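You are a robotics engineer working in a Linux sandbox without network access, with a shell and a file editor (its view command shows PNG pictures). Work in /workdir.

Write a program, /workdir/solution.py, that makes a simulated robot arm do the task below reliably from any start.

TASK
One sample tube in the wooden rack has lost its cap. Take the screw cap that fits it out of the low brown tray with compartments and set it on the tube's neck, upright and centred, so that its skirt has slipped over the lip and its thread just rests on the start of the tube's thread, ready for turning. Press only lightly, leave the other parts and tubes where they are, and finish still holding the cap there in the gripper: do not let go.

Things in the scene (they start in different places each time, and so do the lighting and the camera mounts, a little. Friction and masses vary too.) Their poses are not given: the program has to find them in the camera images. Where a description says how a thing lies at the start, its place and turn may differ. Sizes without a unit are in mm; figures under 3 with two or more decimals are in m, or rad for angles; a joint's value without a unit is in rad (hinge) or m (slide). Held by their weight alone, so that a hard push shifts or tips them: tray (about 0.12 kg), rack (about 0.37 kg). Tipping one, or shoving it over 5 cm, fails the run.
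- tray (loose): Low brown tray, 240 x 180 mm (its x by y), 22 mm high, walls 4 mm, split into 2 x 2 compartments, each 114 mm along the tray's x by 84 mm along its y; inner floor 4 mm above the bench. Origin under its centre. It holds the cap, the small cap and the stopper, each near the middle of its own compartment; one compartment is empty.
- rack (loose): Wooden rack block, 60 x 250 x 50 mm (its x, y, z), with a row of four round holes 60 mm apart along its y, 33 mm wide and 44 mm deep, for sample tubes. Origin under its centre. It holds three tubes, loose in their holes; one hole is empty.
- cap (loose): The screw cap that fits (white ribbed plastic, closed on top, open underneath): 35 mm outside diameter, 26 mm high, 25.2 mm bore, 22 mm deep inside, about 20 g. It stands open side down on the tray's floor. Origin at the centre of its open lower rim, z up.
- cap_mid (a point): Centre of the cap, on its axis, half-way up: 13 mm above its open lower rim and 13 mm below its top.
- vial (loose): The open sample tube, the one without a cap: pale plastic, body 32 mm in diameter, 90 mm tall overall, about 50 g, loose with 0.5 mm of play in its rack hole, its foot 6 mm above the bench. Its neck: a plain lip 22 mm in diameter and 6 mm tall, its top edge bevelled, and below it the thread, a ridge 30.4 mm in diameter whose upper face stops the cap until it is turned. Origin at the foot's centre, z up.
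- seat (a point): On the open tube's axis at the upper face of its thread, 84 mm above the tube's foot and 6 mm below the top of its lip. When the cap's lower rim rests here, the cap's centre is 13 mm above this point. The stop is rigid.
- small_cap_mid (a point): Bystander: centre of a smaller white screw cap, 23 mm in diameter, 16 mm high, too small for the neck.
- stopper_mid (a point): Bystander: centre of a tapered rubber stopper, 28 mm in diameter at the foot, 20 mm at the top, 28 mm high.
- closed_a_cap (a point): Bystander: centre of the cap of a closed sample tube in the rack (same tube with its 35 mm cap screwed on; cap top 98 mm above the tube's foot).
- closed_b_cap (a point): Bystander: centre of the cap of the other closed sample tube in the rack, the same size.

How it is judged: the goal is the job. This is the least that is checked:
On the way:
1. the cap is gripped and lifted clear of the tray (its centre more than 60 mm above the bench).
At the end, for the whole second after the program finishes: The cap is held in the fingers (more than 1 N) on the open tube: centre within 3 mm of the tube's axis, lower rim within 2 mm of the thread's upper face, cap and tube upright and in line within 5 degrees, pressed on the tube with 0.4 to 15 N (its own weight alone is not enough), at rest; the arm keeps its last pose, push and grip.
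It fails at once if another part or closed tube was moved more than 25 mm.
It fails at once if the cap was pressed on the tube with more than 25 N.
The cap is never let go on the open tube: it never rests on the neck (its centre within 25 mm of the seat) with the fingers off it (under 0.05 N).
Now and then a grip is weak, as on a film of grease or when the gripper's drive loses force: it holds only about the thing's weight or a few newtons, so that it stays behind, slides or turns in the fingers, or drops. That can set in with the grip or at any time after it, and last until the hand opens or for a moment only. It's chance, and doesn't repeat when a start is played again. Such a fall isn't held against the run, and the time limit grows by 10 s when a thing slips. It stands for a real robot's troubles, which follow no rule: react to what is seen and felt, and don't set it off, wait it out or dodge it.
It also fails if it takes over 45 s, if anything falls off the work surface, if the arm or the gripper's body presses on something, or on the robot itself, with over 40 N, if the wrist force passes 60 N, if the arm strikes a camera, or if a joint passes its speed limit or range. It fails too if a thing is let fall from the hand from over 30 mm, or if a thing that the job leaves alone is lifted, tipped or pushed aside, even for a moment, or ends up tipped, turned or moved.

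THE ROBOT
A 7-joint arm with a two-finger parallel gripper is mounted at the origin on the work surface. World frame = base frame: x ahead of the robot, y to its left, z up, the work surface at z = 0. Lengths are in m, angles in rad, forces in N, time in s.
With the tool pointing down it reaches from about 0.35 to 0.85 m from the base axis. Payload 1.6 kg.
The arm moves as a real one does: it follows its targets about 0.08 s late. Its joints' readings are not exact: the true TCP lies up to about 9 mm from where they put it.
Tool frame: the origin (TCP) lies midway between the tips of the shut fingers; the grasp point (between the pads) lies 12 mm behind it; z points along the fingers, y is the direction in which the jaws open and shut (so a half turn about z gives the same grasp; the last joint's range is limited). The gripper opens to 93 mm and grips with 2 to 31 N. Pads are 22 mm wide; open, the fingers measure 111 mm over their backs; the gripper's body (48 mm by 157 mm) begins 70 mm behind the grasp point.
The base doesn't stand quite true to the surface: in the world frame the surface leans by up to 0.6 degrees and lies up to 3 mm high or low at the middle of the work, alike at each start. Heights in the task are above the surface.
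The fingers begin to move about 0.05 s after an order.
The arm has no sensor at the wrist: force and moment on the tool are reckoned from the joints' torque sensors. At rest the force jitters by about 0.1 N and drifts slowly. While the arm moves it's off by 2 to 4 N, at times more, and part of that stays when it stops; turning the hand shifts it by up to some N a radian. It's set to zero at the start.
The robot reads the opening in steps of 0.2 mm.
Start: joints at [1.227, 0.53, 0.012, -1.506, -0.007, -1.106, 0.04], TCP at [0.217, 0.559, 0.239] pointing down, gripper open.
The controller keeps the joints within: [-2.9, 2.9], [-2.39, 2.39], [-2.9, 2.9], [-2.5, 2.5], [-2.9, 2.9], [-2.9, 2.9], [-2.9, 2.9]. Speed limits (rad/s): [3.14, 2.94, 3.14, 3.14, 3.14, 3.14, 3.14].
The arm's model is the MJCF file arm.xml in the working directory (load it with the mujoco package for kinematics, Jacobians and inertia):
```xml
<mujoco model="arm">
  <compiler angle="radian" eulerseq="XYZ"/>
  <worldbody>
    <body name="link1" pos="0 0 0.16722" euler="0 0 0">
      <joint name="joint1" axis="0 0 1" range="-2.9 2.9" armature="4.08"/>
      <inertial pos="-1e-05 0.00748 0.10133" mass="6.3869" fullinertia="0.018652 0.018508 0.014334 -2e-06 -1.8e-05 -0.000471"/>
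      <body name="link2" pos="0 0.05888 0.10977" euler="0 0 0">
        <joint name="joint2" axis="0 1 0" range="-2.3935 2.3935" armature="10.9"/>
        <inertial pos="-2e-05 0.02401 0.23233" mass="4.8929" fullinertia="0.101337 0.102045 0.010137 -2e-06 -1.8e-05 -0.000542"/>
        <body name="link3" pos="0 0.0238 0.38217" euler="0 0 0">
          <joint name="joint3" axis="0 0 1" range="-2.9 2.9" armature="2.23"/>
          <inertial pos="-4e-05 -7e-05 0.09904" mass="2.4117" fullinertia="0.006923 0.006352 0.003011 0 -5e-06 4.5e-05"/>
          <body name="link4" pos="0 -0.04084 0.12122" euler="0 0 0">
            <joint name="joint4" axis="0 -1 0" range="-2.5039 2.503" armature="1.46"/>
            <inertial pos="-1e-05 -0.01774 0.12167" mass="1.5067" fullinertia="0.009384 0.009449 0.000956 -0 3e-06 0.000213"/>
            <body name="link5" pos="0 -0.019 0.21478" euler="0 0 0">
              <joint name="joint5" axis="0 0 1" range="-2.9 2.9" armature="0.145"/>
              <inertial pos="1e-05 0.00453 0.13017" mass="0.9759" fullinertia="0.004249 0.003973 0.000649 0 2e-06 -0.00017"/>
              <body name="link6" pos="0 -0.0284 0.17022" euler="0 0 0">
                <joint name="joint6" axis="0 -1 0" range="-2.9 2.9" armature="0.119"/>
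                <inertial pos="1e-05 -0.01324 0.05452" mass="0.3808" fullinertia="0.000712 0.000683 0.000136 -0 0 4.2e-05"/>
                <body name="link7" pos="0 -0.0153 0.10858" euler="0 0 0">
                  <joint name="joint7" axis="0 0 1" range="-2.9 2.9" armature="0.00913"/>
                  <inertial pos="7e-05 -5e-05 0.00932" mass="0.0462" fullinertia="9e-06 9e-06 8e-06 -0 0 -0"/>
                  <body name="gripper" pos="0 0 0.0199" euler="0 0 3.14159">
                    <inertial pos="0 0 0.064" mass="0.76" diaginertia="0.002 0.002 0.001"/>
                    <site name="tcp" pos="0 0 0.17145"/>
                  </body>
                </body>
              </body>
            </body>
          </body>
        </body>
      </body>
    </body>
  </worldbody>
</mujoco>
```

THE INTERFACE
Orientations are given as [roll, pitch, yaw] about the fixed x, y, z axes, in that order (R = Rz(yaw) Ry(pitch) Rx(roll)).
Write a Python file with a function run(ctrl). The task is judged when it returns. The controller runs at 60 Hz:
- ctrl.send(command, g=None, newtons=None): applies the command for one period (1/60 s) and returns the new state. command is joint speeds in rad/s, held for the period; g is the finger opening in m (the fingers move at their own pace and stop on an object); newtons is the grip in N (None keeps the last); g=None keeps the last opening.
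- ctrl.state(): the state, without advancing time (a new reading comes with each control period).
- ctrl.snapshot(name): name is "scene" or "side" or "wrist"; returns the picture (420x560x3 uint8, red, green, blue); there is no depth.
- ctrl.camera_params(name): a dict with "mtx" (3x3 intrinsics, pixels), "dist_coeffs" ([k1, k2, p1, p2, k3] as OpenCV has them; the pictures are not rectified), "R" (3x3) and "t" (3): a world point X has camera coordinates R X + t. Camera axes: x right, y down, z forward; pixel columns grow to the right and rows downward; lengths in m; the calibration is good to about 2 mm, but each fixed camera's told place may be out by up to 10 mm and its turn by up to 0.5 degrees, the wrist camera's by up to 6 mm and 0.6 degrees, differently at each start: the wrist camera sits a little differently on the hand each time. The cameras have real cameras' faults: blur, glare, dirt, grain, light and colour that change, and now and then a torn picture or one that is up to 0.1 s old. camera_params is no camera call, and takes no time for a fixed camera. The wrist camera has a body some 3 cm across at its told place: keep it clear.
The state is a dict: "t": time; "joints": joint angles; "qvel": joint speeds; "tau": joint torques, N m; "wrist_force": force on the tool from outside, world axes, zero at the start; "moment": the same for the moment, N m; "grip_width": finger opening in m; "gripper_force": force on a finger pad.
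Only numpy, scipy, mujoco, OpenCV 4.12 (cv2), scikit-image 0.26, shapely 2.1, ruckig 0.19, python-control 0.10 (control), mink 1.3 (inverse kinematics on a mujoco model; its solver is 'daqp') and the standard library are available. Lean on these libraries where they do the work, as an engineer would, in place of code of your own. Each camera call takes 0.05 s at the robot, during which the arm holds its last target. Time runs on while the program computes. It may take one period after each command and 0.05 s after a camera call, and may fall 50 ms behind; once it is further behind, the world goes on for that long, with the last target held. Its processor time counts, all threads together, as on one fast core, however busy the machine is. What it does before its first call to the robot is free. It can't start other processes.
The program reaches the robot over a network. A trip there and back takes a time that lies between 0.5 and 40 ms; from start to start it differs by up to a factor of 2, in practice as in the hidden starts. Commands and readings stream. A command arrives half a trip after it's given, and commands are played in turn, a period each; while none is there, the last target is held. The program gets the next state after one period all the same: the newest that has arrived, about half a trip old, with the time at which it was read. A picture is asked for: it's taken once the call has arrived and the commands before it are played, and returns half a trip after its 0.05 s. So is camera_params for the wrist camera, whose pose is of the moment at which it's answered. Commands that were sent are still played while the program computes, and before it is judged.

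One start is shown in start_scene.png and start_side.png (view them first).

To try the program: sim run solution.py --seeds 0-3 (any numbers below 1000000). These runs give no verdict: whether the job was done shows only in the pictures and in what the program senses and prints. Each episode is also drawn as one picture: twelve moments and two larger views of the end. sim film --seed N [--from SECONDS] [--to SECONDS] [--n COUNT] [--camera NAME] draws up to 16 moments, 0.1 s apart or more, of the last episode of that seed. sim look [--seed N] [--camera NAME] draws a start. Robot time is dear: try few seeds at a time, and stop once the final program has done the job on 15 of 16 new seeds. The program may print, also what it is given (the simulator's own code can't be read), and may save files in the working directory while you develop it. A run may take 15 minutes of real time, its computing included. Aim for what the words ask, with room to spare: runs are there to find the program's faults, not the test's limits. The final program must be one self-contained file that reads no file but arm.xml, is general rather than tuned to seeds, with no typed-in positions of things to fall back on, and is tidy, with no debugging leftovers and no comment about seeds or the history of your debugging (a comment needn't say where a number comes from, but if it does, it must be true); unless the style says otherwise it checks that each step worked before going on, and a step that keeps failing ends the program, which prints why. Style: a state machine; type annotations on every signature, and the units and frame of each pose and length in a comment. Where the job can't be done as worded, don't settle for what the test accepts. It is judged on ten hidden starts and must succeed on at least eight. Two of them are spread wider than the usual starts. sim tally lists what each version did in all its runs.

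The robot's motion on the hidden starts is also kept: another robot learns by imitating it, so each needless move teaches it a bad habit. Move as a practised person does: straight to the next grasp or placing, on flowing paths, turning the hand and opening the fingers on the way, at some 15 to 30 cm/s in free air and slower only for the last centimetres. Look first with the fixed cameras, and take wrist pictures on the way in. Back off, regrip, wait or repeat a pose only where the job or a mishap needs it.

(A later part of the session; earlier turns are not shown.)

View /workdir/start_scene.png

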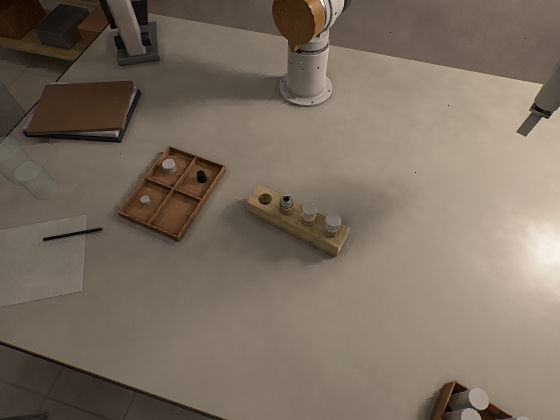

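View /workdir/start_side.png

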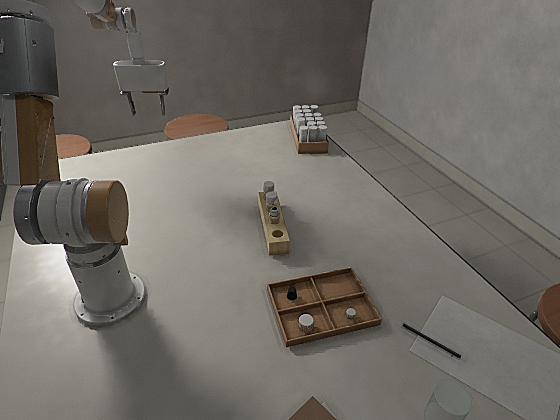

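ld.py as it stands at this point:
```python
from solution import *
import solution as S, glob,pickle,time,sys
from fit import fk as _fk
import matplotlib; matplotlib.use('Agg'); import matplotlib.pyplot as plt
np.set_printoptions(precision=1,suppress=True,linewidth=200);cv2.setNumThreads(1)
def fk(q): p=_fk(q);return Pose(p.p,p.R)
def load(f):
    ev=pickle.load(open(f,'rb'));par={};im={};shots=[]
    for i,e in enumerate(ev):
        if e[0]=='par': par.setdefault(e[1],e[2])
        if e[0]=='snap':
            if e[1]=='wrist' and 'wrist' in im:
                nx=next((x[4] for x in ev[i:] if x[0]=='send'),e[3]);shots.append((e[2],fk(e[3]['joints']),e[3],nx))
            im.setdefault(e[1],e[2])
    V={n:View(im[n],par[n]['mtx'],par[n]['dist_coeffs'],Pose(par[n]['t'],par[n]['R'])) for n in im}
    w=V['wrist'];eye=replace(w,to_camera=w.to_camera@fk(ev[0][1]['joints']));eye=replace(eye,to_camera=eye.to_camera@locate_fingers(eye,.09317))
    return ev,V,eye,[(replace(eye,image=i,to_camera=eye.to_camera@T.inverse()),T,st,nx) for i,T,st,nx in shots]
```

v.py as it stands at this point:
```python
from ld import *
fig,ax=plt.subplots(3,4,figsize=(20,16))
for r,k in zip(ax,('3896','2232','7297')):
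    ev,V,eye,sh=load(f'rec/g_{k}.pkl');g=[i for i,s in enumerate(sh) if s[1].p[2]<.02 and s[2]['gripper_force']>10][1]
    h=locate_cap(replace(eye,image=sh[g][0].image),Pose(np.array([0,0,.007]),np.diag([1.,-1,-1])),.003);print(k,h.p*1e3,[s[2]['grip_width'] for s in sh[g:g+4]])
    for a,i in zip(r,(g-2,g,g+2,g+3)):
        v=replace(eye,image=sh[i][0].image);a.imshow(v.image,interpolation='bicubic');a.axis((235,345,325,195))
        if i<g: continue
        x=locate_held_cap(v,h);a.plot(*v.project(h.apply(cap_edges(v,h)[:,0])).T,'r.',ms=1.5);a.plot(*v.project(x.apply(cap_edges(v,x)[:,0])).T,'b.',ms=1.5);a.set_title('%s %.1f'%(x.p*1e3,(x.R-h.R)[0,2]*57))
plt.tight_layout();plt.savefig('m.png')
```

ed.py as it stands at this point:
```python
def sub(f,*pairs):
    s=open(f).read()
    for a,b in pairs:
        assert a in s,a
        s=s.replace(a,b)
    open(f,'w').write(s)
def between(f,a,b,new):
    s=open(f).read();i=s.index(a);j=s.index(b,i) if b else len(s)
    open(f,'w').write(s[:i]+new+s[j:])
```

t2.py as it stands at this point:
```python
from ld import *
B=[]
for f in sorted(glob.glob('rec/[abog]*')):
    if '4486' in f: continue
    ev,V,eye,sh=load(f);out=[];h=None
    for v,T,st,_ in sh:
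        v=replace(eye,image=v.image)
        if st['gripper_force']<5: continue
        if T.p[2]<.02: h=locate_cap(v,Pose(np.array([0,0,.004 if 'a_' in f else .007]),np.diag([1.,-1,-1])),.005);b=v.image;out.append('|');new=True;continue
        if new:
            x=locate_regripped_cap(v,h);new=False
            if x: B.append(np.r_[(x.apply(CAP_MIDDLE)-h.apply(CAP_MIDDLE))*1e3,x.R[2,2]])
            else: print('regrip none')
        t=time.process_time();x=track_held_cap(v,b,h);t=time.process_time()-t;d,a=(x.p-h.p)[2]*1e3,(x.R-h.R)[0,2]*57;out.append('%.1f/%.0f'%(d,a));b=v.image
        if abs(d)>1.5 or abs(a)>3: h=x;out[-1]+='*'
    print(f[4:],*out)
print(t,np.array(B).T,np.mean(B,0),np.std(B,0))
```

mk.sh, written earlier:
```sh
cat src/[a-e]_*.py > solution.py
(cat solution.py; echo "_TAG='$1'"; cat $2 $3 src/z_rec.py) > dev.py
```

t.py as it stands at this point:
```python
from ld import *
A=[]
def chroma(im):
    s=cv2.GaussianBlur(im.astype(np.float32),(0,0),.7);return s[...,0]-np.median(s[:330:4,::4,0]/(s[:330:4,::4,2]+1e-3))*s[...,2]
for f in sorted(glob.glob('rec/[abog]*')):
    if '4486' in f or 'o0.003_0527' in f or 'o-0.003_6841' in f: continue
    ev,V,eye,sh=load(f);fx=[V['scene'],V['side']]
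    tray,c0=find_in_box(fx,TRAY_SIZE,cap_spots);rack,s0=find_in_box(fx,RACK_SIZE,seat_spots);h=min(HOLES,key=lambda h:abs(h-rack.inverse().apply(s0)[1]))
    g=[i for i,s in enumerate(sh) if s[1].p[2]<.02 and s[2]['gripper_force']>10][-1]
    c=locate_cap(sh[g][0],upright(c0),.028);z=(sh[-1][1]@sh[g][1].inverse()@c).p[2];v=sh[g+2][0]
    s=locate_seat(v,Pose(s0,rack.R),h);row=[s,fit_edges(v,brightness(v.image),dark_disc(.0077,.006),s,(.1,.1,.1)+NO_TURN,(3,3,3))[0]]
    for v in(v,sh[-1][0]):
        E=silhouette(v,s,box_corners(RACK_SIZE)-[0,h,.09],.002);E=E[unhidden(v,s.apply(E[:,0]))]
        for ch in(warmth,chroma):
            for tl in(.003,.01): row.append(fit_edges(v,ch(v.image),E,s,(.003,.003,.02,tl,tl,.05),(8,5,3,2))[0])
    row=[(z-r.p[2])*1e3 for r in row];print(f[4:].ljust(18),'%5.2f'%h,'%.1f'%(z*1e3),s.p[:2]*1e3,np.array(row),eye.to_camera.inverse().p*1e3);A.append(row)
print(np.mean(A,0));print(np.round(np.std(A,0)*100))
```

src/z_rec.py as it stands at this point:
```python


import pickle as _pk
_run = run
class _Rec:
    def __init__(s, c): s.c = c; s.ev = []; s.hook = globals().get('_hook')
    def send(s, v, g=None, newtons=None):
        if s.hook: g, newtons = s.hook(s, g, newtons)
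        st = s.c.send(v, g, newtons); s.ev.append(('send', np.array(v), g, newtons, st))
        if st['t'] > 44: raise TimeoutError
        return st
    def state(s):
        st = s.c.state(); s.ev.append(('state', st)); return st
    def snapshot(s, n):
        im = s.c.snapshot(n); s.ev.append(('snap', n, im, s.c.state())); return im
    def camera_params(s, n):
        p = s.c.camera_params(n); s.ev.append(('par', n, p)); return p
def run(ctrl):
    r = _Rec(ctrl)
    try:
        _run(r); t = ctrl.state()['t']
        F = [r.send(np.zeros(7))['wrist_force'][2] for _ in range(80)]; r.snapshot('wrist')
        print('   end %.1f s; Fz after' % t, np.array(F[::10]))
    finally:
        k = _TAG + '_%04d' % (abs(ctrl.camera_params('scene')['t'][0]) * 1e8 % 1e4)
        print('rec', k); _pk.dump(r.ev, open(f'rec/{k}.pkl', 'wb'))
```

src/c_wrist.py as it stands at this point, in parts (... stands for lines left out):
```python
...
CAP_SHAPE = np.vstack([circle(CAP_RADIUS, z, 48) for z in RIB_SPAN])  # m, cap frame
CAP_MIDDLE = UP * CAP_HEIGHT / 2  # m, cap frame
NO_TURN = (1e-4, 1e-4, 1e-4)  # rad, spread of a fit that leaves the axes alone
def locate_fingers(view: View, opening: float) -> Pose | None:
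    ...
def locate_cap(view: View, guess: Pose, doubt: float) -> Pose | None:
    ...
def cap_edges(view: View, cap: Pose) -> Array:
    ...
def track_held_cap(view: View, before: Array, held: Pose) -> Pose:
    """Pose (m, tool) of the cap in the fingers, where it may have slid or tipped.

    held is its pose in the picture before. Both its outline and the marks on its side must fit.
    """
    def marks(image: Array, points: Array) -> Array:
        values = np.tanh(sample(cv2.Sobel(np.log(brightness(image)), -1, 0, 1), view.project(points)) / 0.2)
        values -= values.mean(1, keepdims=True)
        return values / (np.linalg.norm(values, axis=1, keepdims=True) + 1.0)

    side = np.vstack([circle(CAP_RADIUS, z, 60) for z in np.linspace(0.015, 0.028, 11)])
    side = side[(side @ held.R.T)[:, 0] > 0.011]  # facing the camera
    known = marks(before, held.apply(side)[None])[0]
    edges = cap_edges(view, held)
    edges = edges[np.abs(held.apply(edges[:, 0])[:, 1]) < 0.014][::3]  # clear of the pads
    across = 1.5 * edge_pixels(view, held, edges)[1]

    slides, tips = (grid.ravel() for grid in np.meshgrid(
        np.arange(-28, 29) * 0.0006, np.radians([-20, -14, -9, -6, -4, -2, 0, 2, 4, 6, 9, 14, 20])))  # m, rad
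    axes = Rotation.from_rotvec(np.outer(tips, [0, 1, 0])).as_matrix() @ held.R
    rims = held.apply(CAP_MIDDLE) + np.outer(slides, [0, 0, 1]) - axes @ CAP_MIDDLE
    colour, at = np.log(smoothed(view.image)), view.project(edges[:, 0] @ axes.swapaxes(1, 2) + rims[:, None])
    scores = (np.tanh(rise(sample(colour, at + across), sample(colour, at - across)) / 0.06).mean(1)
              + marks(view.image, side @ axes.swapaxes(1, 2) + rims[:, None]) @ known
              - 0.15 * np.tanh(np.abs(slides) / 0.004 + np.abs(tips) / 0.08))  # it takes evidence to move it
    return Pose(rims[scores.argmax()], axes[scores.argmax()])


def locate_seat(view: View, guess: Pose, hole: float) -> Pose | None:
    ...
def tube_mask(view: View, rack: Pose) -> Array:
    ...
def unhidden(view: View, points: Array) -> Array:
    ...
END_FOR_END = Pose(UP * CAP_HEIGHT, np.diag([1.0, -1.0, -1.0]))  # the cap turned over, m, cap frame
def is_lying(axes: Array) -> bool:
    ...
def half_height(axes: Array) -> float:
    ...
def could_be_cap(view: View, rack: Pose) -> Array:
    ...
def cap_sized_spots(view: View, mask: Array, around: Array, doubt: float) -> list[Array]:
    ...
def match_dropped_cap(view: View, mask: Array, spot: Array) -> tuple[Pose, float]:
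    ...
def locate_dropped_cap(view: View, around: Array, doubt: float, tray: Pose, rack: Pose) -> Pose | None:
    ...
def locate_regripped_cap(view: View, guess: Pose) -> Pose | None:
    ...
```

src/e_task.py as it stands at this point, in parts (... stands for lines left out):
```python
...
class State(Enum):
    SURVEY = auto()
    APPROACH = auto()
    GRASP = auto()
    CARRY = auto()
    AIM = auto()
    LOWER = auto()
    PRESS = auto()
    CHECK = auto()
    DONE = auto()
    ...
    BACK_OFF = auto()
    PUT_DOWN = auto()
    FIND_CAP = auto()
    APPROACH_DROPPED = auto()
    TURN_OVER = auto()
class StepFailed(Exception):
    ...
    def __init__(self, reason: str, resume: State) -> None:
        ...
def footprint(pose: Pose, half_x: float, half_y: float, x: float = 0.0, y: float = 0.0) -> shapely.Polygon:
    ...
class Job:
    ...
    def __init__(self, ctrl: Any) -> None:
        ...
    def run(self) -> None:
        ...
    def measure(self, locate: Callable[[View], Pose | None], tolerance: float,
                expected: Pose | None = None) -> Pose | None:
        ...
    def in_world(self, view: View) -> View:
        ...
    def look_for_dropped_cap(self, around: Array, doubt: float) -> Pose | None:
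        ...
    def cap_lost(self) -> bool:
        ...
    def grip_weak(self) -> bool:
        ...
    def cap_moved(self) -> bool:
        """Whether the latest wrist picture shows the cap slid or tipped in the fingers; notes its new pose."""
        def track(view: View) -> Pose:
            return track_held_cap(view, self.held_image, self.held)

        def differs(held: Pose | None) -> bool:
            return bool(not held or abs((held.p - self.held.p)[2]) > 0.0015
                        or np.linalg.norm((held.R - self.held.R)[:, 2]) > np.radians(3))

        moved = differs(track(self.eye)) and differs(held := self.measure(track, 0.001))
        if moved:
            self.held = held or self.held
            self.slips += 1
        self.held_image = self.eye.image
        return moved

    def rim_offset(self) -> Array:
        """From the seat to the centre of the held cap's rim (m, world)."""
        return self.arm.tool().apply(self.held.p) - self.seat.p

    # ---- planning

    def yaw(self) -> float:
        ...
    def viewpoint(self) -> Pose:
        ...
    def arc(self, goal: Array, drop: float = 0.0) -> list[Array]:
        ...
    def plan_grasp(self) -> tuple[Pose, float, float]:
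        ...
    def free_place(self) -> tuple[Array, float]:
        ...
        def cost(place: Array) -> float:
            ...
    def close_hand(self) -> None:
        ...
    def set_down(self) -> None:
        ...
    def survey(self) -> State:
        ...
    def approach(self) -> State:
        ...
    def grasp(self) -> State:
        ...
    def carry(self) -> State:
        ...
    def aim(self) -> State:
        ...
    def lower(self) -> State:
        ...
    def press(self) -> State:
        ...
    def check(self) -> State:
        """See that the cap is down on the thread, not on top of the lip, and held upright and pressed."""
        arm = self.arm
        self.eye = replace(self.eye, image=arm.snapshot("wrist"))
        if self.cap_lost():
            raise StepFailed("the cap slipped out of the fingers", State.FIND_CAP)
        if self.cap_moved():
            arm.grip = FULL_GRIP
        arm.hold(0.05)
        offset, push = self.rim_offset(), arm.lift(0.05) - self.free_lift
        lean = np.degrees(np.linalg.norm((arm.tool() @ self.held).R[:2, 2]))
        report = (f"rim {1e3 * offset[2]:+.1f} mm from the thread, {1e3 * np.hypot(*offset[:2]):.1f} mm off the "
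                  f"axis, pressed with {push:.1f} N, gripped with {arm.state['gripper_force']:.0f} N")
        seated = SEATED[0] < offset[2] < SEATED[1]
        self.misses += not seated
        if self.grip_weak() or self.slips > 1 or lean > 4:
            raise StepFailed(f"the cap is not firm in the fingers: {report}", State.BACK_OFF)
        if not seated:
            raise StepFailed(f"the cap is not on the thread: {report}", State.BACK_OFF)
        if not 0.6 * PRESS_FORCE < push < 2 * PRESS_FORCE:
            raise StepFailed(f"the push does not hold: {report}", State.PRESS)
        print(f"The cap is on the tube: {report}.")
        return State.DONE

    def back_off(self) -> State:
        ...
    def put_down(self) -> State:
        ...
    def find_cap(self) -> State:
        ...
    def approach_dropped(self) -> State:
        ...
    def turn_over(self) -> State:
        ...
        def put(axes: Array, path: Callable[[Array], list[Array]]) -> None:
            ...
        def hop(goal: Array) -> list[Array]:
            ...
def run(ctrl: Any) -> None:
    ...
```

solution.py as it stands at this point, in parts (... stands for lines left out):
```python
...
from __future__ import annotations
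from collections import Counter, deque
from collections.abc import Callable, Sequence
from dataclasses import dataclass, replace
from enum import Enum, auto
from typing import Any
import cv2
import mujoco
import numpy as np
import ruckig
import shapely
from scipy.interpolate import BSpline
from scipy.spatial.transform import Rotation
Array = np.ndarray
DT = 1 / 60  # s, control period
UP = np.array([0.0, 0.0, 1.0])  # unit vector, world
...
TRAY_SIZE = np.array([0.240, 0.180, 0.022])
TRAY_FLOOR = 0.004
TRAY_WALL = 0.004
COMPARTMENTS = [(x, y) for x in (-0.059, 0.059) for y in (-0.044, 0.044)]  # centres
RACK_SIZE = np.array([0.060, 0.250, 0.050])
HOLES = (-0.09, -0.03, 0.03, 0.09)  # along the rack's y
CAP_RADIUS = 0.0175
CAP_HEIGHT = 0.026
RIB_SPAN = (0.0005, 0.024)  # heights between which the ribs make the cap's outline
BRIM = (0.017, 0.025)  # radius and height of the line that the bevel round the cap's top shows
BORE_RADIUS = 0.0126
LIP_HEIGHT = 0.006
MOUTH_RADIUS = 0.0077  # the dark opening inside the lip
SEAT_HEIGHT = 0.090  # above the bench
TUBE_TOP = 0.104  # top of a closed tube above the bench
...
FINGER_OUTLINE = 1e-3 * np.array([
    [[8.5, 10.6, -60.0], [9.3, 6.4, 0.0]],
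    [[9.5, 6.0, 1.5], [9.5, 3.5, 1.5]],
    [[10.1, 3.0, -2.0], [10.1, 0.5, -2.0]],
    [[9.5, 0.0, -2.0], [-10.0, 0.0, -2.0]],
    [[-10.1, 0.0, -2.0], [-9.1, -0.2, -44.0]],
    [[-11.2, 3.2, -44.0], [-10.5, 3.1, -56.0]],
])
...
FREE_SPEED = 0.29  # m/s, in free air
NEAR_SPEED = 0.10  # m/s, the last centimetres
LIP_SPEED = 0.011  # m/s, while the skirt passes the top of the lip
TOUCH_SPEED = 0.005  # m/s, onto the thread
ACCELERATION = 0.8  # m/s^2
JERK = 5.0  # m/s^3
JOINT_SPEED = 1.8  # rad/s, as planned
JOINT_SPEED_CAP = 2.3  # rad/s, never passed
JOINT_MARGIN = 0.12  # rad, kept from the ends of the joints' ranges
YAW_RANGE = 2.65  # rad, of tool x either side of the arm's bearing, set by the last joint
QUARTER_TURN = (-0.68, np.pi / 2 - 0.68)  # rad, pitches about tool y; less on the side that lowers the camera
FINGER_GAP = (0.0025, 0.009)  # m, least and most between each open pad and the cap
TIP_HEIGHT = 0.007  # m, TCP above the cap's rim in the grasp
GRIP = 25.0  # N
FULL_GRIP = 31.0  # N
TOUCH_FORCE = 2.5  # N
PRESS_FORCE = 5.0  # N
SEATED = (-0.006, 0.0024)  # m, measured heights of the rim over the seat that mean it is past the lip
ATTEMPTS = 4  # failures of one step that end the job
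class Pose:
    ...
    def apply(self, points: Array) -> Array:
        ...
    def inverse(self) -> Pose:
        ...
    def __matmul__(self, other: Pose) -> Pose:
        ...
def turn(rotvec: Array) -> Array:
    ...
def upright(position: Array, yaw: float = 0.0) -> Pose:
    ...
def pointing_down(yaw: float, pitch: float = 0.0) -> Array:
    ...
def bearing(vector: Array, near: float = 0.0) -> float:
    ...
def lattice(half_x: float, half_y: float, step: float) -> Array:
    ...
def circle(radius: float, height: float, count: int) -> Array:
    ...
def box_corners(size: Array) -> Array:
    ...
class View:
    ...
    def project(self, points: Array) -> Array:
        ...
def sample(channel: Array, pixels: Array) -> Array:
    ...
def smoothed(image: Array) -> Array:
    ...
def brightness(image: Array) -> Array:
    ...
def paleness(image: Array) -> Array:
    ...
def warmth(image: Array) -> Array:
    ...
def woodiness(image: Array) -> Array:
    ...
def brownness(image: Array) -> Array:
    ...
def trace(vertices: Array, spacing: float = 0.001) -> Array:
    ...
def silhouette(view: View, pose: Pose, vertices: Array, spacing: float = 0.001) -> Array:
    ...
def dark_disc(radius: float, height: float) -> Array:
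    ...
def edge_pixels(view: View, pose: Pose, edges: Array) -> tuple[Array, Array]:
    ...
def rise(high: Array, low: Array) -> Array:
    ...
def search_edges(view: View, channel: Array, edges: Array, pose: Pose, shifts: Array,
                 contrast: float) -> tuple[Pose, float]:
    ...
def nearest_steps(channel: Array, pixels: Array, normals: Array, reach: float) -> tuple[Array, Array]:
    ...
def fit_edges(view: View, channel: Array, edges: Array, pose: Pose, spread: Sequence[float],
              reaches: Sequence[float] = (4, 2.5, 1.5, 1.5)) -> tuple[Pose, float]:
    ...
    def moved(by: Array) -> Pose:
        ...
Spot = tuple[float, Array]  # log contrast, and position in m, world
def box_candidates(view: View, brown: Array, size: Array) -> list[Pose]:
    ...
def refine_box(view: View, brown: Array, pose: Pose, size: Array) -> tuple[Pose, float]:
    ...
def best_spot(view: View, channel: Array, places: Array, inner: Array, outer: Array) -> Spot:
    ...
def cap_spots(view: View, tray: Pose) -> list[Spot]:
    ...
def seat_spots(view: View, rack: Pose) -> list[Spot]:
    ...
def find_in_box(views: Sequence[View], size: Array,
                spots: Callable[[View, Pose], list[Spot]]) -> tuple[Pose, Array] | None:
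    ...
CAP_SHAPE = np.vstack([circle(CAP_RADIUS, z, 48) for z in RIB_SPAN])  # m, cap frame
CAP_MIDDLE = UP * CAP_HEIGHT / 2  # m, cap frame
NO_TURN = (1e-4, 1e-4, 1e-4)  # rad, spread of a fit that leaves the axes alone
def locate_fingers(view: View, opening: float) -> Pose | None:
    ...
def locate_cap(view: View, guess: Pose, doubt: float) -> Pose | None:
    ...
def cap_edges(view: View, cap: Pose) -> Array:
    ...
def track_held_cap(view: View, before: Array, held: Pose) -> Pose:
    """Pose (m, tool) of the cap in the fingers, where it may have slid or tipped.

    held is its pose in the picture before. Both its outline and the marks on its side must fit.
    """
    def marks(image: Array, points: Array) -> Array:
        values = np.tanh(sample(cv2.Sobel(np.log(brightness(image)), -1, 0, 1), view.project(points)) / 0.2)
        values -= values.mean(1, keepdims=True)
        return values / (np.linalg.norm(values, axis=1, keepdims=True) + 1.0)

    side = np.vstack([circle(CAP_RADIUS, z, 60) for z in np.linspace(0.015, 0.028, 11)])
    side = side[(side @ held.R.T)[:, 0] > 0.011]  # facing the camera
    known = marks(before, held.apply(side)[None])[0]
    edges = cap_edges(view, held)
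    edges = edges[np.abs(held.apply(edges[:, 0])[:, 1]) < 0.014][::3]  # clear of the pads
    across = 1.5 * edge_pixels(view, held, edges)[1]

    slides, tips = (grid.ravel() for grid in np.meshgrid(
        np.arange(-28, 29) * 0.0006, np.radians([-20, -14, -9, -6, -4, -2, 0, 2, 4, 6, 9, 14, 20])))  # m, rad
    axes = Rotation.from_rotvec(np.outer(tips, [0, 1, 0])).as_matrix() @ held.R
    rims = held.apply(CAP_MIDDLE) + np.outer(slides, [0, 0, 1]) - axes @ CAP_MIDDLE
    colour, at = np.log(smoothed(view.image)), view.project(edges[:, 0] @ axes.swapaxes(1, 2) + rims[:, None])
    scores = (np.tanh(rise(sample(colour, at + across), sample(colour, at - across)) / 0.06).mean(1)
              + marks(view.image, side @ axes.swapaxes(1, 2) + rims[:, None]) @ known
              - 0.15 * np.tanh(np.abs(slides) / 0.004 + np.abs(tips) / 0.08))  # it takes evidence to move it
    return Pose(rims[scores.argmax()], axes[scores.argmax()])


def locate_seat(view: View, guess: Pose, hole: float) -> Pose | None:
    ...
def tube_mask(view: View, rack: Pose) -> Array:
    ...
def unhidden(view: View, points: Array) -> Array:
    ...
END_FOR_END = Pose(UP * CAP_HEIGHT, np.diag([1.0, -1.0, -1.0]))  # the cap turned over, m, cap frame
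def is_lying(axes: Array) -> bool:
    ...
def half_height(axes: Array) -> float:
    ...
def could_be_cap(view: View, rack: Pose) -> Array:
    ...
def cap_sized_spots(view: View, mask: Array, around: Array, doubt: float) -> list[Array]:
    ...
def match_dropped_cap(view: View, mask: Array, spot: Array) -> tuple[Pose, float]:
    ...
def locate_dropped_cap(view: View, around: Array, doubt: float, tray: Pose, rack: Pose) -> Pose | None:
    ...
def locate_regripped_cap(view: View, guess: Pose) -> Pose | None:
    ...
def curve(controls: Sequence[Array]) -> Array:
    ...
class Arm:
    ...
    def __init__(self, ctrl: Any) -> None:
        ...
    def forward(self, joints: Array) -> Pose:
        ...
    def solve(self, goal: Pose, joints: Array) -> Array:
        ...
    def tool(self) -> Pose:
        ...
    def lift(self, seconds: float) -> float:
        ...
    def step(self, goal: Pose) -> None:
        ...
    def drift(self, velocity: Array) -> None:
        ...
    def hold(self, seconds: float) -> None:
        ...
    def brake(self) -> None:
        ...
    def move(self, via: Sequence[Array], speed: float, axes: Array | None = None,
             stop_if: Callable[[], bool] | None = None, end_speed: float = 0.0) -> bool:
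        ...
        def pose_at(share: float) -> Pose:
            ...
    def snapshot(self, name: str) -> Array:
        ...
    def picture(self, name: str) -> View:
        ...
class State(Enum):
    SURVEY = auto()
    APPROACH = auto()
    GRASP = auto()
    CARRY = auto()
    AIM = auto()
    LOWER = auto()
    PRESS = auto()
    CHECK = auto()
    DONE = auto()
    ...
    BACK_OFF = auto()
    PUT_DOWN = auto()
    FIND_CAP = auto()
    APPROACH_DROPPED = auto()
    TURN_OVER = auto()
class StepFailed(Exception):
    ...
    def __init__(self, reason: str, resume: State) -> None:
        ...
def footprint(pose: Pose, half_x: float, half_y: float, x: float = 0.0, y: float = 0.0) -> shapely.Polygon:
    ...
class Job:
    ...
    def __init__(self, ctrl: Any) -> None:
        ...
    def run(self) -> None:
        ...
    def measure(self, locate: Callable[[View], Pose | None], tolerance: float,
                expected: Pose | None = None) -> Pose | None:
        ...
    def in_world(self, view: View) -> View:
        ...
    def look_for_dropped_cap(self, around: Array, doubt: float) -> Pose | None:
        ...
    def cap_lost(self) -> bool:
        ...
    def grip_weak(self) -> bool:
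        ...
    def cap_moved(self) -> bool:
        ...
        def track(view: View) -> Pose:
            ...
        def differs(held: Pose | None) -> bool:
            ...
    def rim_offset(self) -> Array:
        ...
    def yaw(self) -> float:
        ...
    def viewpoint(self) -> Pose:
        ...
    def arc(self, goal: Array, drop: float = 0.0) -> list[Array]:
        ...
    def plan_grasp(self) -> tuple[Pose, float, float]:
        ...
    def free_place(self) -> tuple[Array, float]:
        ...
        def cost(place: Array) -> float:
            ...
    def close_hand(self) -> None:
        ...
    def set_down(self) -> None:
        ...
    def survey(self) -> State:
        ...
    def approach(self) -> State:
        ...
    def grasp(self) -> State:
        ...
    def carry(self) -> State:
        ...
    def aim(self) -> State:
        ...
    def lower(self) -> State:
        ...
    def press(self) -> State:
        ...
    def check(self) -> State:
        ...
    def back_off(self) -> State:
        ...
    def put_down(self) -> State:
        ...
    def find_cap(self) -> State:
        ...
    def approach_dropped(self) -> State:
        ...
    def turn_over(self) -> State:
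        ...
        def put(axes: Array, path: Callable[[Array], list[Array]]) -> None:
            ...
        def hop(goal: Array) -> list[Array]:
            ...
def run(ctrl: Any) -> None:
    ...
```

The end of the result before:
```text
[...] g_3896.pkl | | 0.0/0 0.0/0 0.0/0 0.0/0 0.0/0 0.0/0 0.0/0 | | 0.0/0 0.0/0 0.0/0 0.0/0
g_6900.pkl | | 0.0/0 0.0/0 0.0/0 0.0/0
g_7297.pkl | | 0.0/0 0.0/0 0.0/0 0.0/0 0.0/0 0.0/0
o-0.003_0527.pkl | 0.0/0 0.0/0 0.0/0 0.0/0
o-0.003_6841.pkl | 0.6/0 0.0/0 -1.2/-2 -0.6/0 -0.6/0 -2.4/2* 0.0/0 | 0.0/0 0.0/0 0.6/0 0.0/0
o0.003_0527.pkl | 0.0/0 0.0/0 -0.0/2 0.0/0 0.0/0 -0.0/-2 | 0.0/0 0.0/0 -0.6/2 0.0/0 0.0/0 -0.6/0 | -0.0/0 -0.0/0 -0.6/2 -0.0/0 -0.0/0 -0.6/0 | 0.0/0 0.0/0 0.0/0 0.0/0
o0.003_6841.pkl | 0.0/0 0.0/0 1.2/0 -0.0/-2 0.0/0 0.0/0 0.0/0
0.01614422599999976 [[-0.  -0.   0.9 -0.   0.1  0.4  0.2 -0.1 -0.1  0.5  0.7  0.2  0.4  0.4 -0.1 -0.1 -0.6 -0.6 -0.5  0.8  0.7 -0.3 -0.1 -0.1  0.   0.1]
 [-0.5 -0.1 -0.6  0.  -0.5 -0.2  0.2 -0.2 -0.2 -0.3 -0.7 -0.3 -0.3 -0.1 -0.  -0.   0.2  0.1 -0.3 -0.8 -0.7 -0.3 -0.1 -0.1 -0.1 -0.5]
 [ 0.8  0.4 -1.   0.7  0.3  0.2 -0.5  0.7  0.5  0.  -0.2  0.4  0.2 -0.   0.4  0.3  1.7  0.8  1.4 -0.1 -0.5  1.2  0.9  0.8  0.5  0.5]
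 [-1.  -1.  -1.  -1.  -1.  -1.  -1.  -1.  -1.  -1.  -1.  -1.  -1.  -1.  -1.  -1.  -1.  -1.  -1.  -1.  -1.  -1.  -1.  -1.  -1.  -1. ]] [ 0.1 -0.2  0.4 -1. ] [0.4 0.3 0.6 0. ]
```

```bash
cd /workdir; cat > v.py <<'E'
from ld import *
import inspect
src=inspect.getsource(track_held_cap).replace("    return Pose(rims[","    return slides,tips,scores,marks(view.image, side @ axes.swapaxes(1, 2) + rims[:, None]) @ known,view.project(held.apply(side))\n    return Pose(rims[");exec(src)
fig,ax=plt.subplots(3,4,figsize=(20,14))
for r,(k,j) in zip(ax,(('o-0.003_6841',3),('o-0.003_6841',6),('o0.003_0527',3))):
    ev,V,eye,sh=load(f'rec/{k}.pkl');g=[i for i,s in enumerate(sh) if s[1].p[2]<.02 and s[2]['gripper_force']>10][0]
    h=locate_cap(replace(eye,image=sh[g][0].image),Pose(np.array([0,0,.007]),np.diag([1.,-1,-1])),.003)
    s,t,sc,m,px=track_held_cap(replace(eye,image=sh[g+j][0].image),sh[g+2][0].image,h)
    for a,i in zip(r,(g+2,g+j)): a.imshow(sh[i][0].image,interpolation='bicubic');a.axis((245,335,325,215));a.grid(alpha=.3)
    r[0].plot(*px.T,'r.',ms=1)
    r[2].plot(s[t==0]*1e3,m[t==0],s[t==0]*1e3,(sc-m)[t==0]);r[2].grid();r[3].imshow(sc.reshape(13,-1),aspect='auto')
plt.tight_layout();plt.savefig('m.png')
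E
python v.py
```

View /workdir/m.png

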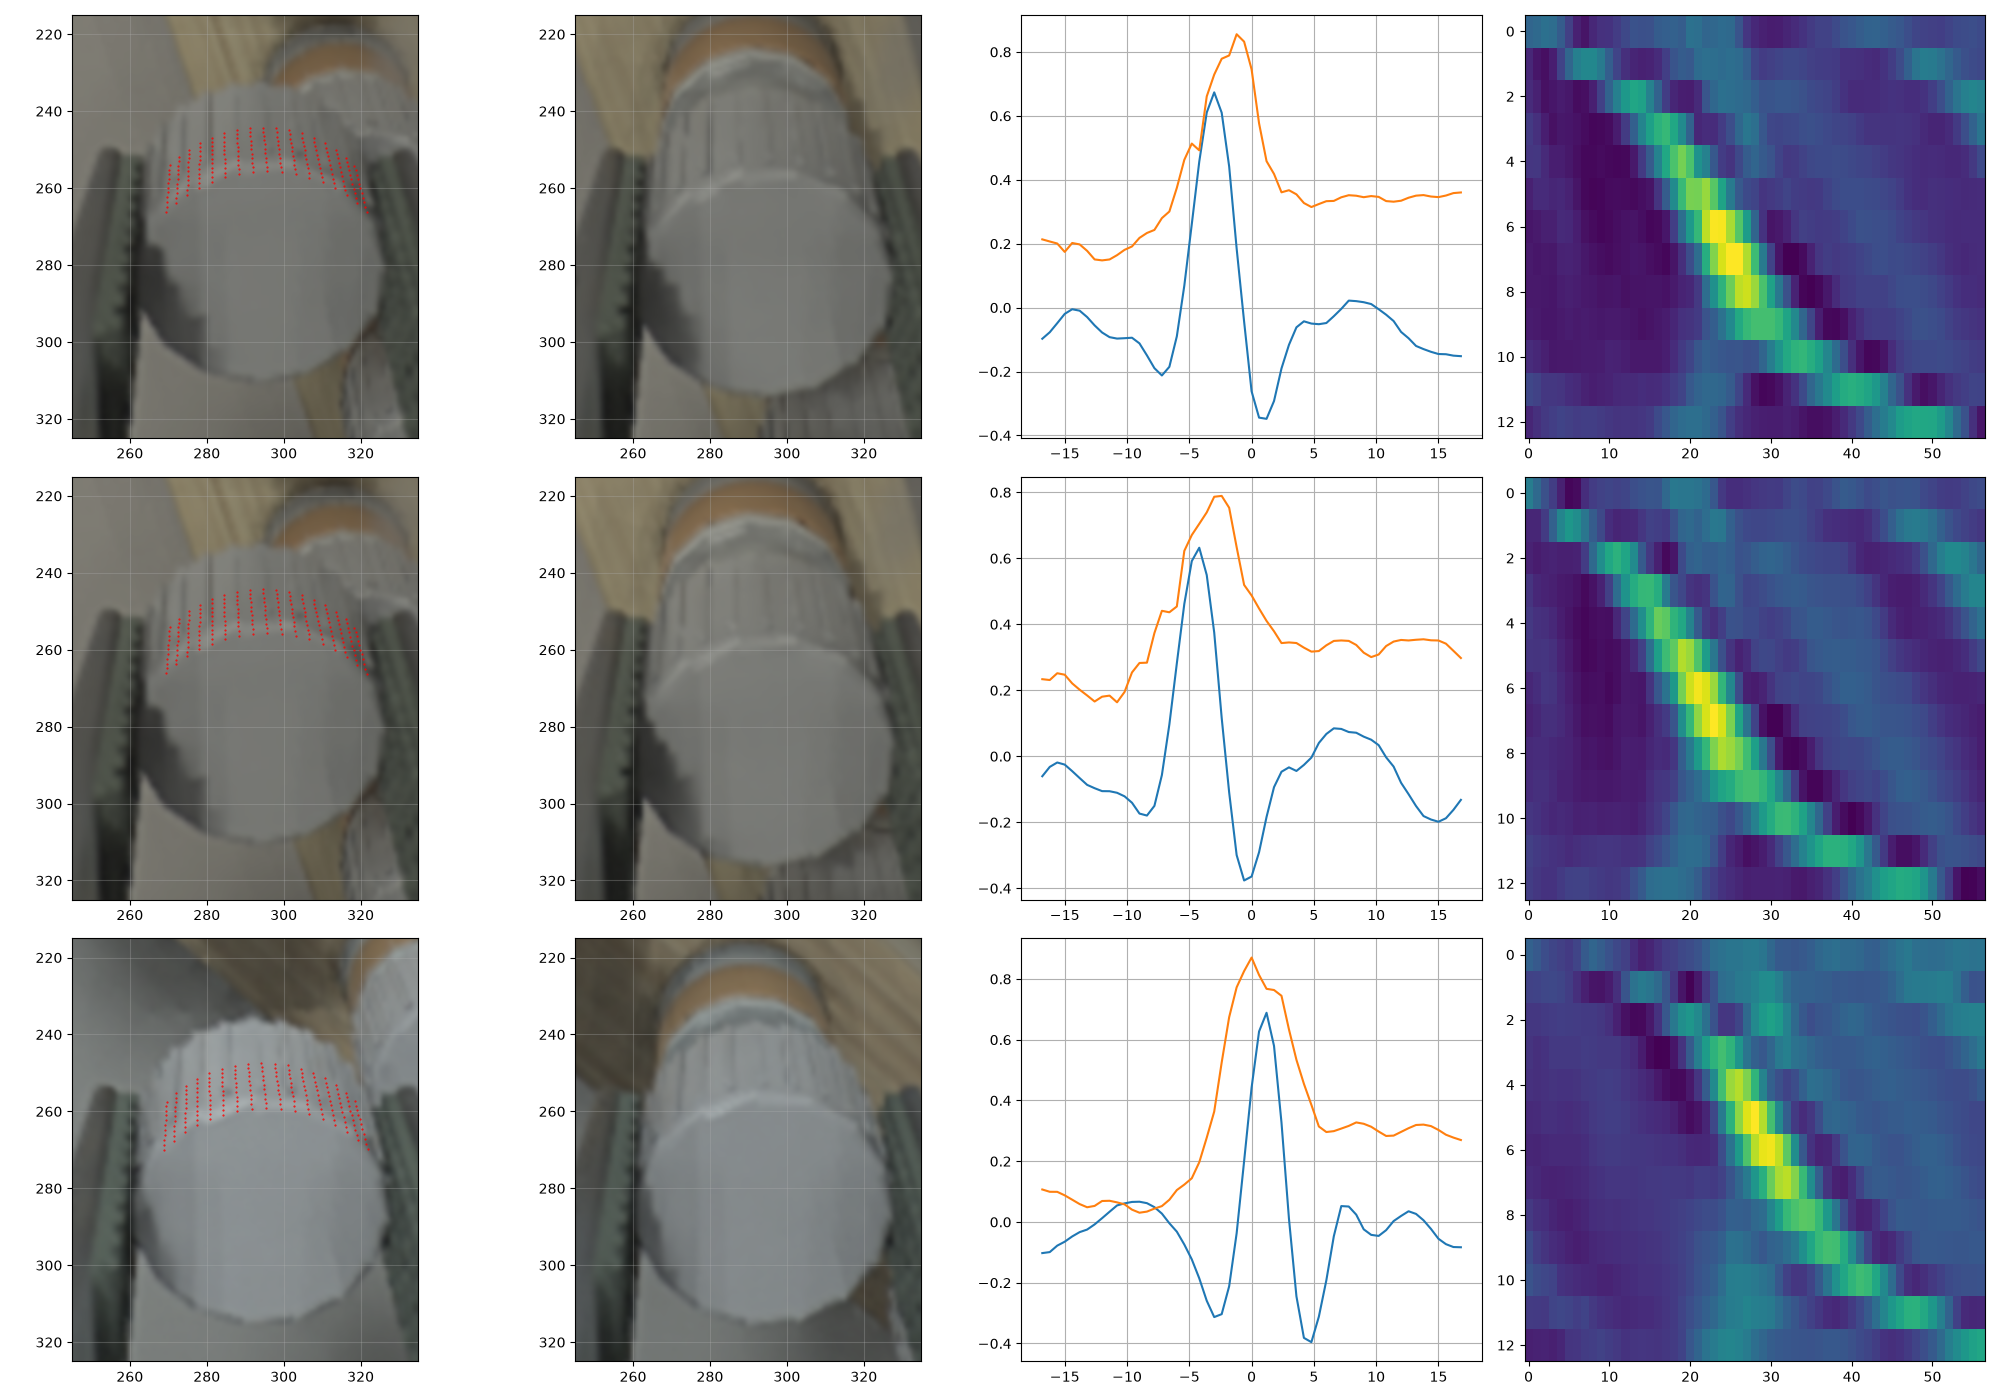

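```bash
cd /workdir; python - <<'E'
from ed import *
sub('src/c_wrist.py',("[-20, -14, -9, -6, -4, -2, 0, 2, 4, 6, 9, 14, 20]","[-20, -14, -9, -5, 0, 5, 9, 14, 20]"),
("- 0.15 * np.tanh(np.abs(slides) / 0.004 + np.abs(tips) / 0.08))","- 0.12 * np.tanh(np.abs(slides) / 0.005) - 0.12 * (tips != 0))"))
between('src/e_task.py',"        moved = differs(","    def rim_offset",'''        held = track(self.eye)
        if differs(held):
            held = self.measure(track, 0.001, held)
        moved = differs(held)
        self.slips += moved
        self.held, self.held_image = held or self.held, self.eye.image
        return moved

''')
sub('src/e_task.py',("        if self.grip_weak() or self.slips > 1 or lean > 4:","        pressed = 0.6 * PRESS_FORCE < push < 2 * PRESS_FORCE\n        if self.grip_weak() or lean > 4 or (self.slips > 1 and not pressed):"),
("        if not 0.6 * PRESS_FORCE < push < 2 * PRESS_FORCE:","        if not pressed:"))
E
sh mk.sh h src/y_trace.py; python t2.py | head -18;  sim run dev.py --seeds 22,23,28,29 | grep -v 'drawn\|^       cap \|^       seat'
sh mk.sh i src/y_trace.py src/x_drop.py; sim run dev.py --seeds 13,17,18,6 | grep -v 'drawn\|^       cap \|^       seat\|match.* 0.[012].$'
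```

```text
a_5397.pkl | 0.6/0 -0.0/0 -0.0/0
a_6652.pkl | 0.0/0 0.0/0 0.0/0
a_9831.pkl | 0.0/0 0.0/0 0.0/0
b_3778.pkl | 0.0/0 0.0/0 0.0/0 0.0/0
b_3829.pkl | 0.0/0 0.0/0 0.0/0 0.0/0
b_5313.pkl | 0.6/0 0.0/0 0.0/0 0.0/0
b_5744.pkl | 0.0/0 0.0/0 0.0/0 0.0/0
b_9469.pkl | 0.0/0 0.0/0 -0.6/0 0.0/0
g_0934.pkl | | 0.0/0 0.0/0 0.0/0 0.0/0
g_1099.pkl | | 0.0/0 0.0/0 0.0/0 0.0/0
g_2232.pkl | | 0.6/0 0.0/0 0.0/0 0.0/0 | | 0.6/0 0.0/0 0.0/0 0.0/0 | | 0.0/0 0.0/0 0.0/0 0.0/0 | | | | 0.0/0 0.0/0 0.0/0 0.0/0 0.0/0
g_3896.pkl | | 0.6/0 0.0/0 0.0/0 0.0/0 0.0/0 0.0/0 0.0/0 | | 0.0/0 0.0/0 0.0/0 0.0/0
g_6900.pkl | | 0.0/0 0.0/0 0.0/0 0.0/0
g_7297.pkl | | 0.0/0 0.0/0 0.0/0 0.0/0 0.0/0 0.0/0
o-0.003_0527.pkl | 0.0/0 0.0/0 0.0/0 0.0/0
o-0.003_6841.pkl | 0.6/0 0.0/0 -3.0/0* 0.0/0 0.0/0 -0.6/0 0.0/0 | 0.0/0 0.0/0 0.6/0 0.0/0
o0.003_0527.pkl | 0.0/0 0.0/0 1.2/0 0.0/0 0.0/0 -1.2/0 | 0.0/0 0.0/0 0.6/0 0.0/0 0.0/0 -0.6/0 | -0.0/0 -0.0/0 0.6/0 -0.0/0 -0.0/0 -0.6/0 | 0.0/0 0.0/0 0.0/0 0.0/0
o0.003_6841.pkl | 0.0/0 0.0/0 1.2/0 -1.2/0 0.0/0 0.0/0 0.0/0
seed 22: ran (13.71 s, 0.24 s of it while the program computed)
  peaks (forces smoothed over 0.04 s; joint_speed as a share of its limit): {'wrist_N': 5.85, 'joint_speed': 0.24}
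  printed:
         track 0.6 mm 0 deg [-0.3 -0.   6.3]
         track 0.0 mm 0 deg [-0.3 -0.   6.9]
    The cap is on the tube: rim +0.3 mm from the thread, 0.4 mm off the axis, pressed with 5.9 N, gripped with 25 N.
       end 11.0 s; Fz after [6.5 6.5 6.6 6.6 6.6 6.6 6.6 6.6]
    rec h_3896
seed 23: ran (13.94 s, 0.23 s of it while the program computed)
  peaks (forces smoothed over 0.04 s; joint_speed as a share of its limit): {'wrist_N': 5.99, 'joint_speed': 0.22}
  printed:
         track 0.0 mm 0 deg [-0.7 -0.3  8.1]
         track 0.0 mm 0 deg [-0.7 -0.3  8.1]
    The cap is on the tube: rim +0.3 mm from the thread, 0.3 mm off the axis, pressed with 6.4 N, gripped with 25 N.
       end 11.2 s; Fz after [6.3 6.3 6.3 6.3 6.4 6.4 6.4 6.3]
    rec h_2232
seed 28: ran (13.41 s, 0.22 s of it while the program computed)
  peaks (forces smoothed over 0.04 s; joint_speed as a share of its limit): {'wrist_N': 6.1, 'joint_speed': 0.19}
  printed:
         track -0.6 mm 0 deg [-1.2 -0.5  7.4]
         track 0.0 mm 0 deg [-1.2 -0.5  6.8]
    The cap is on the tube: rim -1.2 mm from the thread, 0.1 mm off the axis, pressed with 6.8 N, gripped with 25 N.
       end 10.7 s; Fz after [7.4 7.4 7.4 7.4 7.3 7.4 7.3 7.3]
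    rec h_1887
seed 29: ran (15.53 s, 0.23 s of it while the program computed)
  peaks (forces smoothed over 0.04 s; joint_speed as a share of its limit): {'wrist_N': 5.78, 'joint_speed': 0.25}
  printed:
    5.4 s, CARRY: the grip slackened
      5.4 PUT_DOWN
         track 0.0 mm 0 deg [-0.4  0.1  6.6]
         track 0.0 mm 0 deg [-0.4  0.1  6.6]
    The cap is on the tube: rim +0.8 mm from the thread, 0.4 mm off the axis, pressed with 5.6 N, gripped with 25 N.
       end 12.8 s; Fz after [5.7 5.8 5.8 5.8 5.8 5.7 5.7 5.7]
    rec h_3231
4 run
seed 13: ran (20.02 s, 0.68 s of it while the program computed)
  peaks (forces smoothed over 0.04 s; joint_speed as a share of its limit): {'wrist_N': 9.71, 'joint_speed': 0.22}
  printed:
       drop after 0.60
    5.7 s, CARRY: the cap slipped out of the fingers
      5.7 FIND_CAP
         match [495.5 -41.2  18.8] [-0.  0.  1.] 0.95
         match [495.6 -41.2  18.8] [-0.  0.  1.] 0.95
      7.2 APPROACH_DROPPED
         match [495.  -40.7  18.4] [-0.  0.  1.] 0.88
         match [494.8 -40.8  17.9] [-0.  0.  1.] 0.88
       regripped_cap [-0.3 -0.2  6.6] 0.98 0.81 0.14
       regripped_cap [-0.3 -0.2  6.6] 0.98 0.84 0.13
         track 0.0 mm 0 deg [-0.3 -0.2  6.6]
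         track -4.2 mm 0 deg [-0.3 -0.2  6.6]
         track -4.2 mm 0 deg [-0.3 -0.2  6.6]
    15.5 s, CHECK: the push does not hold: rim -0.9 mm from the thread, 0.2 mm off the axis, pressed with 0.9 N, gripped with 13 N
         track -3.6 mm 0 deg [-0.3 -0.2  2.4]
         track -3.6 mm 0 deg [-0.3 -0.2  2.4]
    The cap is on the tube: rim -0.7 mm from the thread, 0.1 mm off the axis, pressed with 6.1 N, gripped with 31 N.
       end 17.3 s; Fz after [7.1 7.1 7.1 7.1 7.1 7.2 7.1 7.1]
    rec i_2066
seed 17: ran (36.84 s, 2.46 s of it while the program computed)
  peaks (forces smoothed over 0.04 s; joint_speed as a share of its limit): {'wrist_N': 10.5, 'joint_speed': 0.57}
  printed:
       drop after 1.90
    7.7 s, CARRY: the grip slackened
      7.7 PUT_DOWN
    7.7 s, PUT_DOWN: the cap slipped out of the fingers
      7.7 FIND_CAP
      9.9 APPROACH_DROPPED
         match [553.2 -45.1  18.4] [-1.  -0.3  0. ] 0.32
         match [552.5 -45.   18.8] [-1.  -0.2  0. ] 0.33
    14.7 s, GRASP: the fingers get no firm hold of the cap
      14.7 FIND_CAP
         match [442.9 -98.9  18.3] [ 1.   0.3 -0. ] 0.37
         match [427.6 -76.9  18. ] [0.7 0.7 0. ] 0.45
         match [443.  -98.9  18.5] [ 1.   0.3 -0. ] 0.36
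         match [430.2 -78.   18.8] [ 0.5 -0.9  0. ] 0.39
         match [443.4 -99.5  18. ] [ 0.9  0.3 -0. ] 0.43
         match [428.5 -78.4  17.2] [ 0.7  0.7 -0. ] 0.44
      16.7 APPROACH_DROPPED
         match [427.4 -78.3  17.1] [0.7 0.7 0. ] 0.38
         match [ 442.3 -100.    18. ] [-0.7  0.8  0. ] 0.32
         match [427.5 -78.1  12.9] [-0. -0.  1.] 0.40
         match [ 442.3 -100.2   17.6] [-0.7  0.7  0. ] 0.34
         match [427.4 -78.6  17.1] [0.7 0.7 0. ] 0.40
         match [ 442.3 -100.2   17. ] [-0.7  0.7  0. ] 0.34
       regripped_cap [-12.4   0.1 -11.5] 0.86 0.63 0.28
       regripped_cap [-12.3   0.1 -11.7] 0.87 0.62 0.29
      20.4 TURN_OVER
      26.2 APPROACH_DROPPED
         match [709.3  -6.   13. ] [-0.  0.  1.] 0.68
         match [709.5  -5.5  13.4] [-0.  0.  1.] 0.72
       regripped_cap [-1.1 -0.3  6.3] 0.91 0.73 0.24
       regripped_cap [-1.  -0.3  6.1] 0.90 0.74 0.24
         track 0.0 mm 0 deg [-1.  -0.3  6.1]
         track 0.0 mm 0 deg [-1.  -0.3  6.1]
    The cap is on the tube: rim -2.0 mm from the thread, 0.2 mm off the axis, pressed with 6.4 N, gripped with 25 N.
       end 34.1 s; Fz after [7.4 7.4 7.4 7.5 7.4 7.3 7.4 7.4]
    rec i_6267
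seed 18: ran (34.01 s, 0.96 s of it while the program computed)
  peaks (forces smoothed over 0.04 s; joint_speed as a share of its limit): {'wrist_N': 8.0, 'joint_speed': 0.59}
  printed:
       drop after 1.09
    6.5 s, CARRY: the cap slipped out of the fingers
      6.5 FIND_CAP
         match [606.9 -64.9  13.2] [-0. -0. -1.] 1.12
         match [607.  -64.9  13.2] [-0. -0. -1.] 1.18
      7.9 APPROACH_DROPPED
         match [605.7 -64.2  14.1] [-0. -0. -1.] 1.02
         match [605.3 -64.   13.8] [-0. -0. -1.] 0.97
       regripped_cap [ -0.6   0.  -19.3] 0.95 0.81 0.69
       regripped_cap [ -0.5   0.1 -19.4] 0.95 0.85 0.69
      11.2 TURN_OVER
      23.2 APPROACH_DROPPED
         match [450.6 164.1  13.8] [-0.  0.  1.] 0.73
         match [433.5 149.9  18.2] [-0.9  0.5 -0. ] 0.31
         match [450.7 164.2  13.9] [-0.  0.  1.] 0.71
         match [426.4 146.7  18.2] [1.  0.3 0. ] 0.32
       regripped_cap [-1.2  0.4  7.4] 0.91 0.62 0.17
       regripped_cap [-1.4  0.4  7.7] 0.91 0.65 0.17
         track -0.6 mm 0 deg [-1.4  0.4  7.7]
         track 0.0 mm 0 deg [-1.4  0.4  7.1]
    The cap is on the tube: rim -1.3 mm from the thread, 0.4 mm off the axis, pressed with 6.2 N, gripped with 25 N.
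       end 31.3 s; Fz after [6.1 6.1 6.2 6.1 6.2 6.2 6.2 6.2]
    rec i_6629
seed 6: ran (40.29 s, 2.51 s of it while the program computed)
  peaks (forces smoothed over 0.04 s; joint_speed as a share of its limit): {'wrist_N': 13.33, 'joint_speed': 0.54}
  printed:
       drop after 1.21
    6.5 s, CARRY: the cap slipped out of the fingers
      6.5 FIND_CAP
         match [584.2 129.   13.7] [ 0.  0. -1.] 1.15
         match [598.8  99.1  14.8] [-0. -0.  1.] 0.38
         match [582.1 121.4  19.2] [ 0.3 -1.  -0. ] 0.39
         match [584.5 129.   14.1] [ 0. -0. -1.] 1.16
         match [602.9 103.5  19.5] [-0.9  0.5  0. ] 0.41
         match [581.7 123.4  18.9] [ 0.5 -0.8  0. ] 0.49
      7.9 APPROACH_DROPPED
         match [599.  111.   20.4] [-0.3  1.  -0. ] 0.38
         match [581.4 129.4  13.8] [ 0. -0. -1.] 0.99
         match [607.2 109.5  13.3] [0. 0. 1.] 0.40
         match [581.3 129.3  13.6] [ 0. -0. -1.] 1.04
         match [577.3 152.1  19.7] [ 0.3 -1.   0. ] 0.33
       regripped_cap [  0.   -0.2 -20.1] 0.96 0.71 0.90
       regripped_cap [ -0.   -0.3 -20.1] 0.97 0.71 0.91
      11.5 TURN_OVER
    15.1 s, TURN_OVER: the hand met something
      15.1 FIND_CAP
         match [687.7 116.1  12. ] [-0.  0. -1.] 1.34
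         match [696.3 102.9  19. ] [-0.8 -0.6 -0. ] 0.43
         match [520.4 149.4  18.6] [ 0.5  0.9 -0. ] 0.31
         match [687.7 116.   12.1] [-0.  0. -1.] 1.30
         match [701.3 102.5  18.3] [-0.7  0.7 -0. ] 0.46
      17.0 APPROACH_DROPPED
         match [687.9 115.9  12.9] [-0. -0. -1.] 1.03
         match [696.   99.9  18.6] [-0.9 -0.5 -0. ] 0.37
         match [672.4  93.5  18.8] [ 0.9  0.5 -0. ] 0.34
         match [687.8 115.7  12.9] [-0. -0. -1.] 1.01
         match [696.2  99.8  18.4] [-0.9 -0.5 -0. ] 0.34
         match [688.4 102.7  19.3] [ 1. -0. -0.] 0.31
       regripped_cap [  0.6   0.4 -21. ] 0.86 0.70 0.92
       regripped_cap [  0.5   0.4 -20.9] 0.87 0.71 0.92
      20.3 TURN_OVER
    22.6 s, TURN_OVER: the hand met something
      22.6 FIND_CAP
         match [688.9 116.1  11.8] [-0.  0. -1.] 1.28
         match [697.5 102.7  19. ] [-0.8 -0.5 -0. ] 0.41
         match [689.  116.2  12.3] [-0.  0. -1.] 1.24
         match [702.5 102.5  18.5] [-0.7  0.7  0. ] 0.48
      24.5 APPROACH_DROPPED
         match [689.1 116.   13. ] [-0. -0. -1.] 1.05
         match [703.1  90.1  18.7] [-0.7 -0.7 -0. ] 0.32
         match [689.9 102.1  19.8] [ 1. -0.  0.] 0.30
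         match [688.9 116.   12.7] [-0. -0. -1.] 1.00
         match [703.4  89.9  18.3] [-0.7 -0.7 -0. ] 0.30
         match [689.3 103.2  19.1] [ 1. -0. -0.] 0.31
       regripped_cap [  0.8   0.4 -21.2] 0.86 0.64 0.92
       regripped_cap [  0.6   0.5 -20.9] 0.87 0.63 0.91
      27.8 TURN_OVER
    30.1 s, TURN_OVER: the hand met something
      30.1 FIND_CAP
         match [690.2 116.2  12.3] [-0.  0. -1.] 1.22
         match [710.2  94.3  15.2] [-0. -0.  1.] 0.50
         match [517.2 150.   14.3] [ 0. -0.  1.] 0.31
         match [690.5 116.5  12.4] [ 0.  0. -1.] 1.26
         match [710.8  94.5  15.6] [-0.  0.  1.] 0.48
         match [518.1 151.8  18.9] [-0.3 -1.   0. ] 0.31
      32.0 APPROACH_DROPPED
         match [690.2 116.3  12.8] [-0. -0. -1.] 1.01
         match [705.   89.7  18.1] [-0.7 -0.7 -0. ] 0.33
         match [690.1 116.3  12.5] [ 0. -0. -1.] 1.05
         match [702.3  98.7  18.5] [-1.  -0.3  0. ] 0.32
         match [687.6 103.   18.1] [ 1.  -0.3 -0. ] 0.30
       regripped_cap [  0.9   0.5 -21.3] 0.87 0.67 0.90
       regripped_cap [  1.3   0.3 -21.9] 0.88 0.69 0.91
      35.3 TURN_OVER
    37.6 s, TURN_OVER: the hand met something
    Giving up: TURN_OVER keeps failing.
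       end 37.6 s; Fz after [11.1  3.   3.8  4.2  3.   3.7  3.7  3.8]
    rec i_4486
4 run
```

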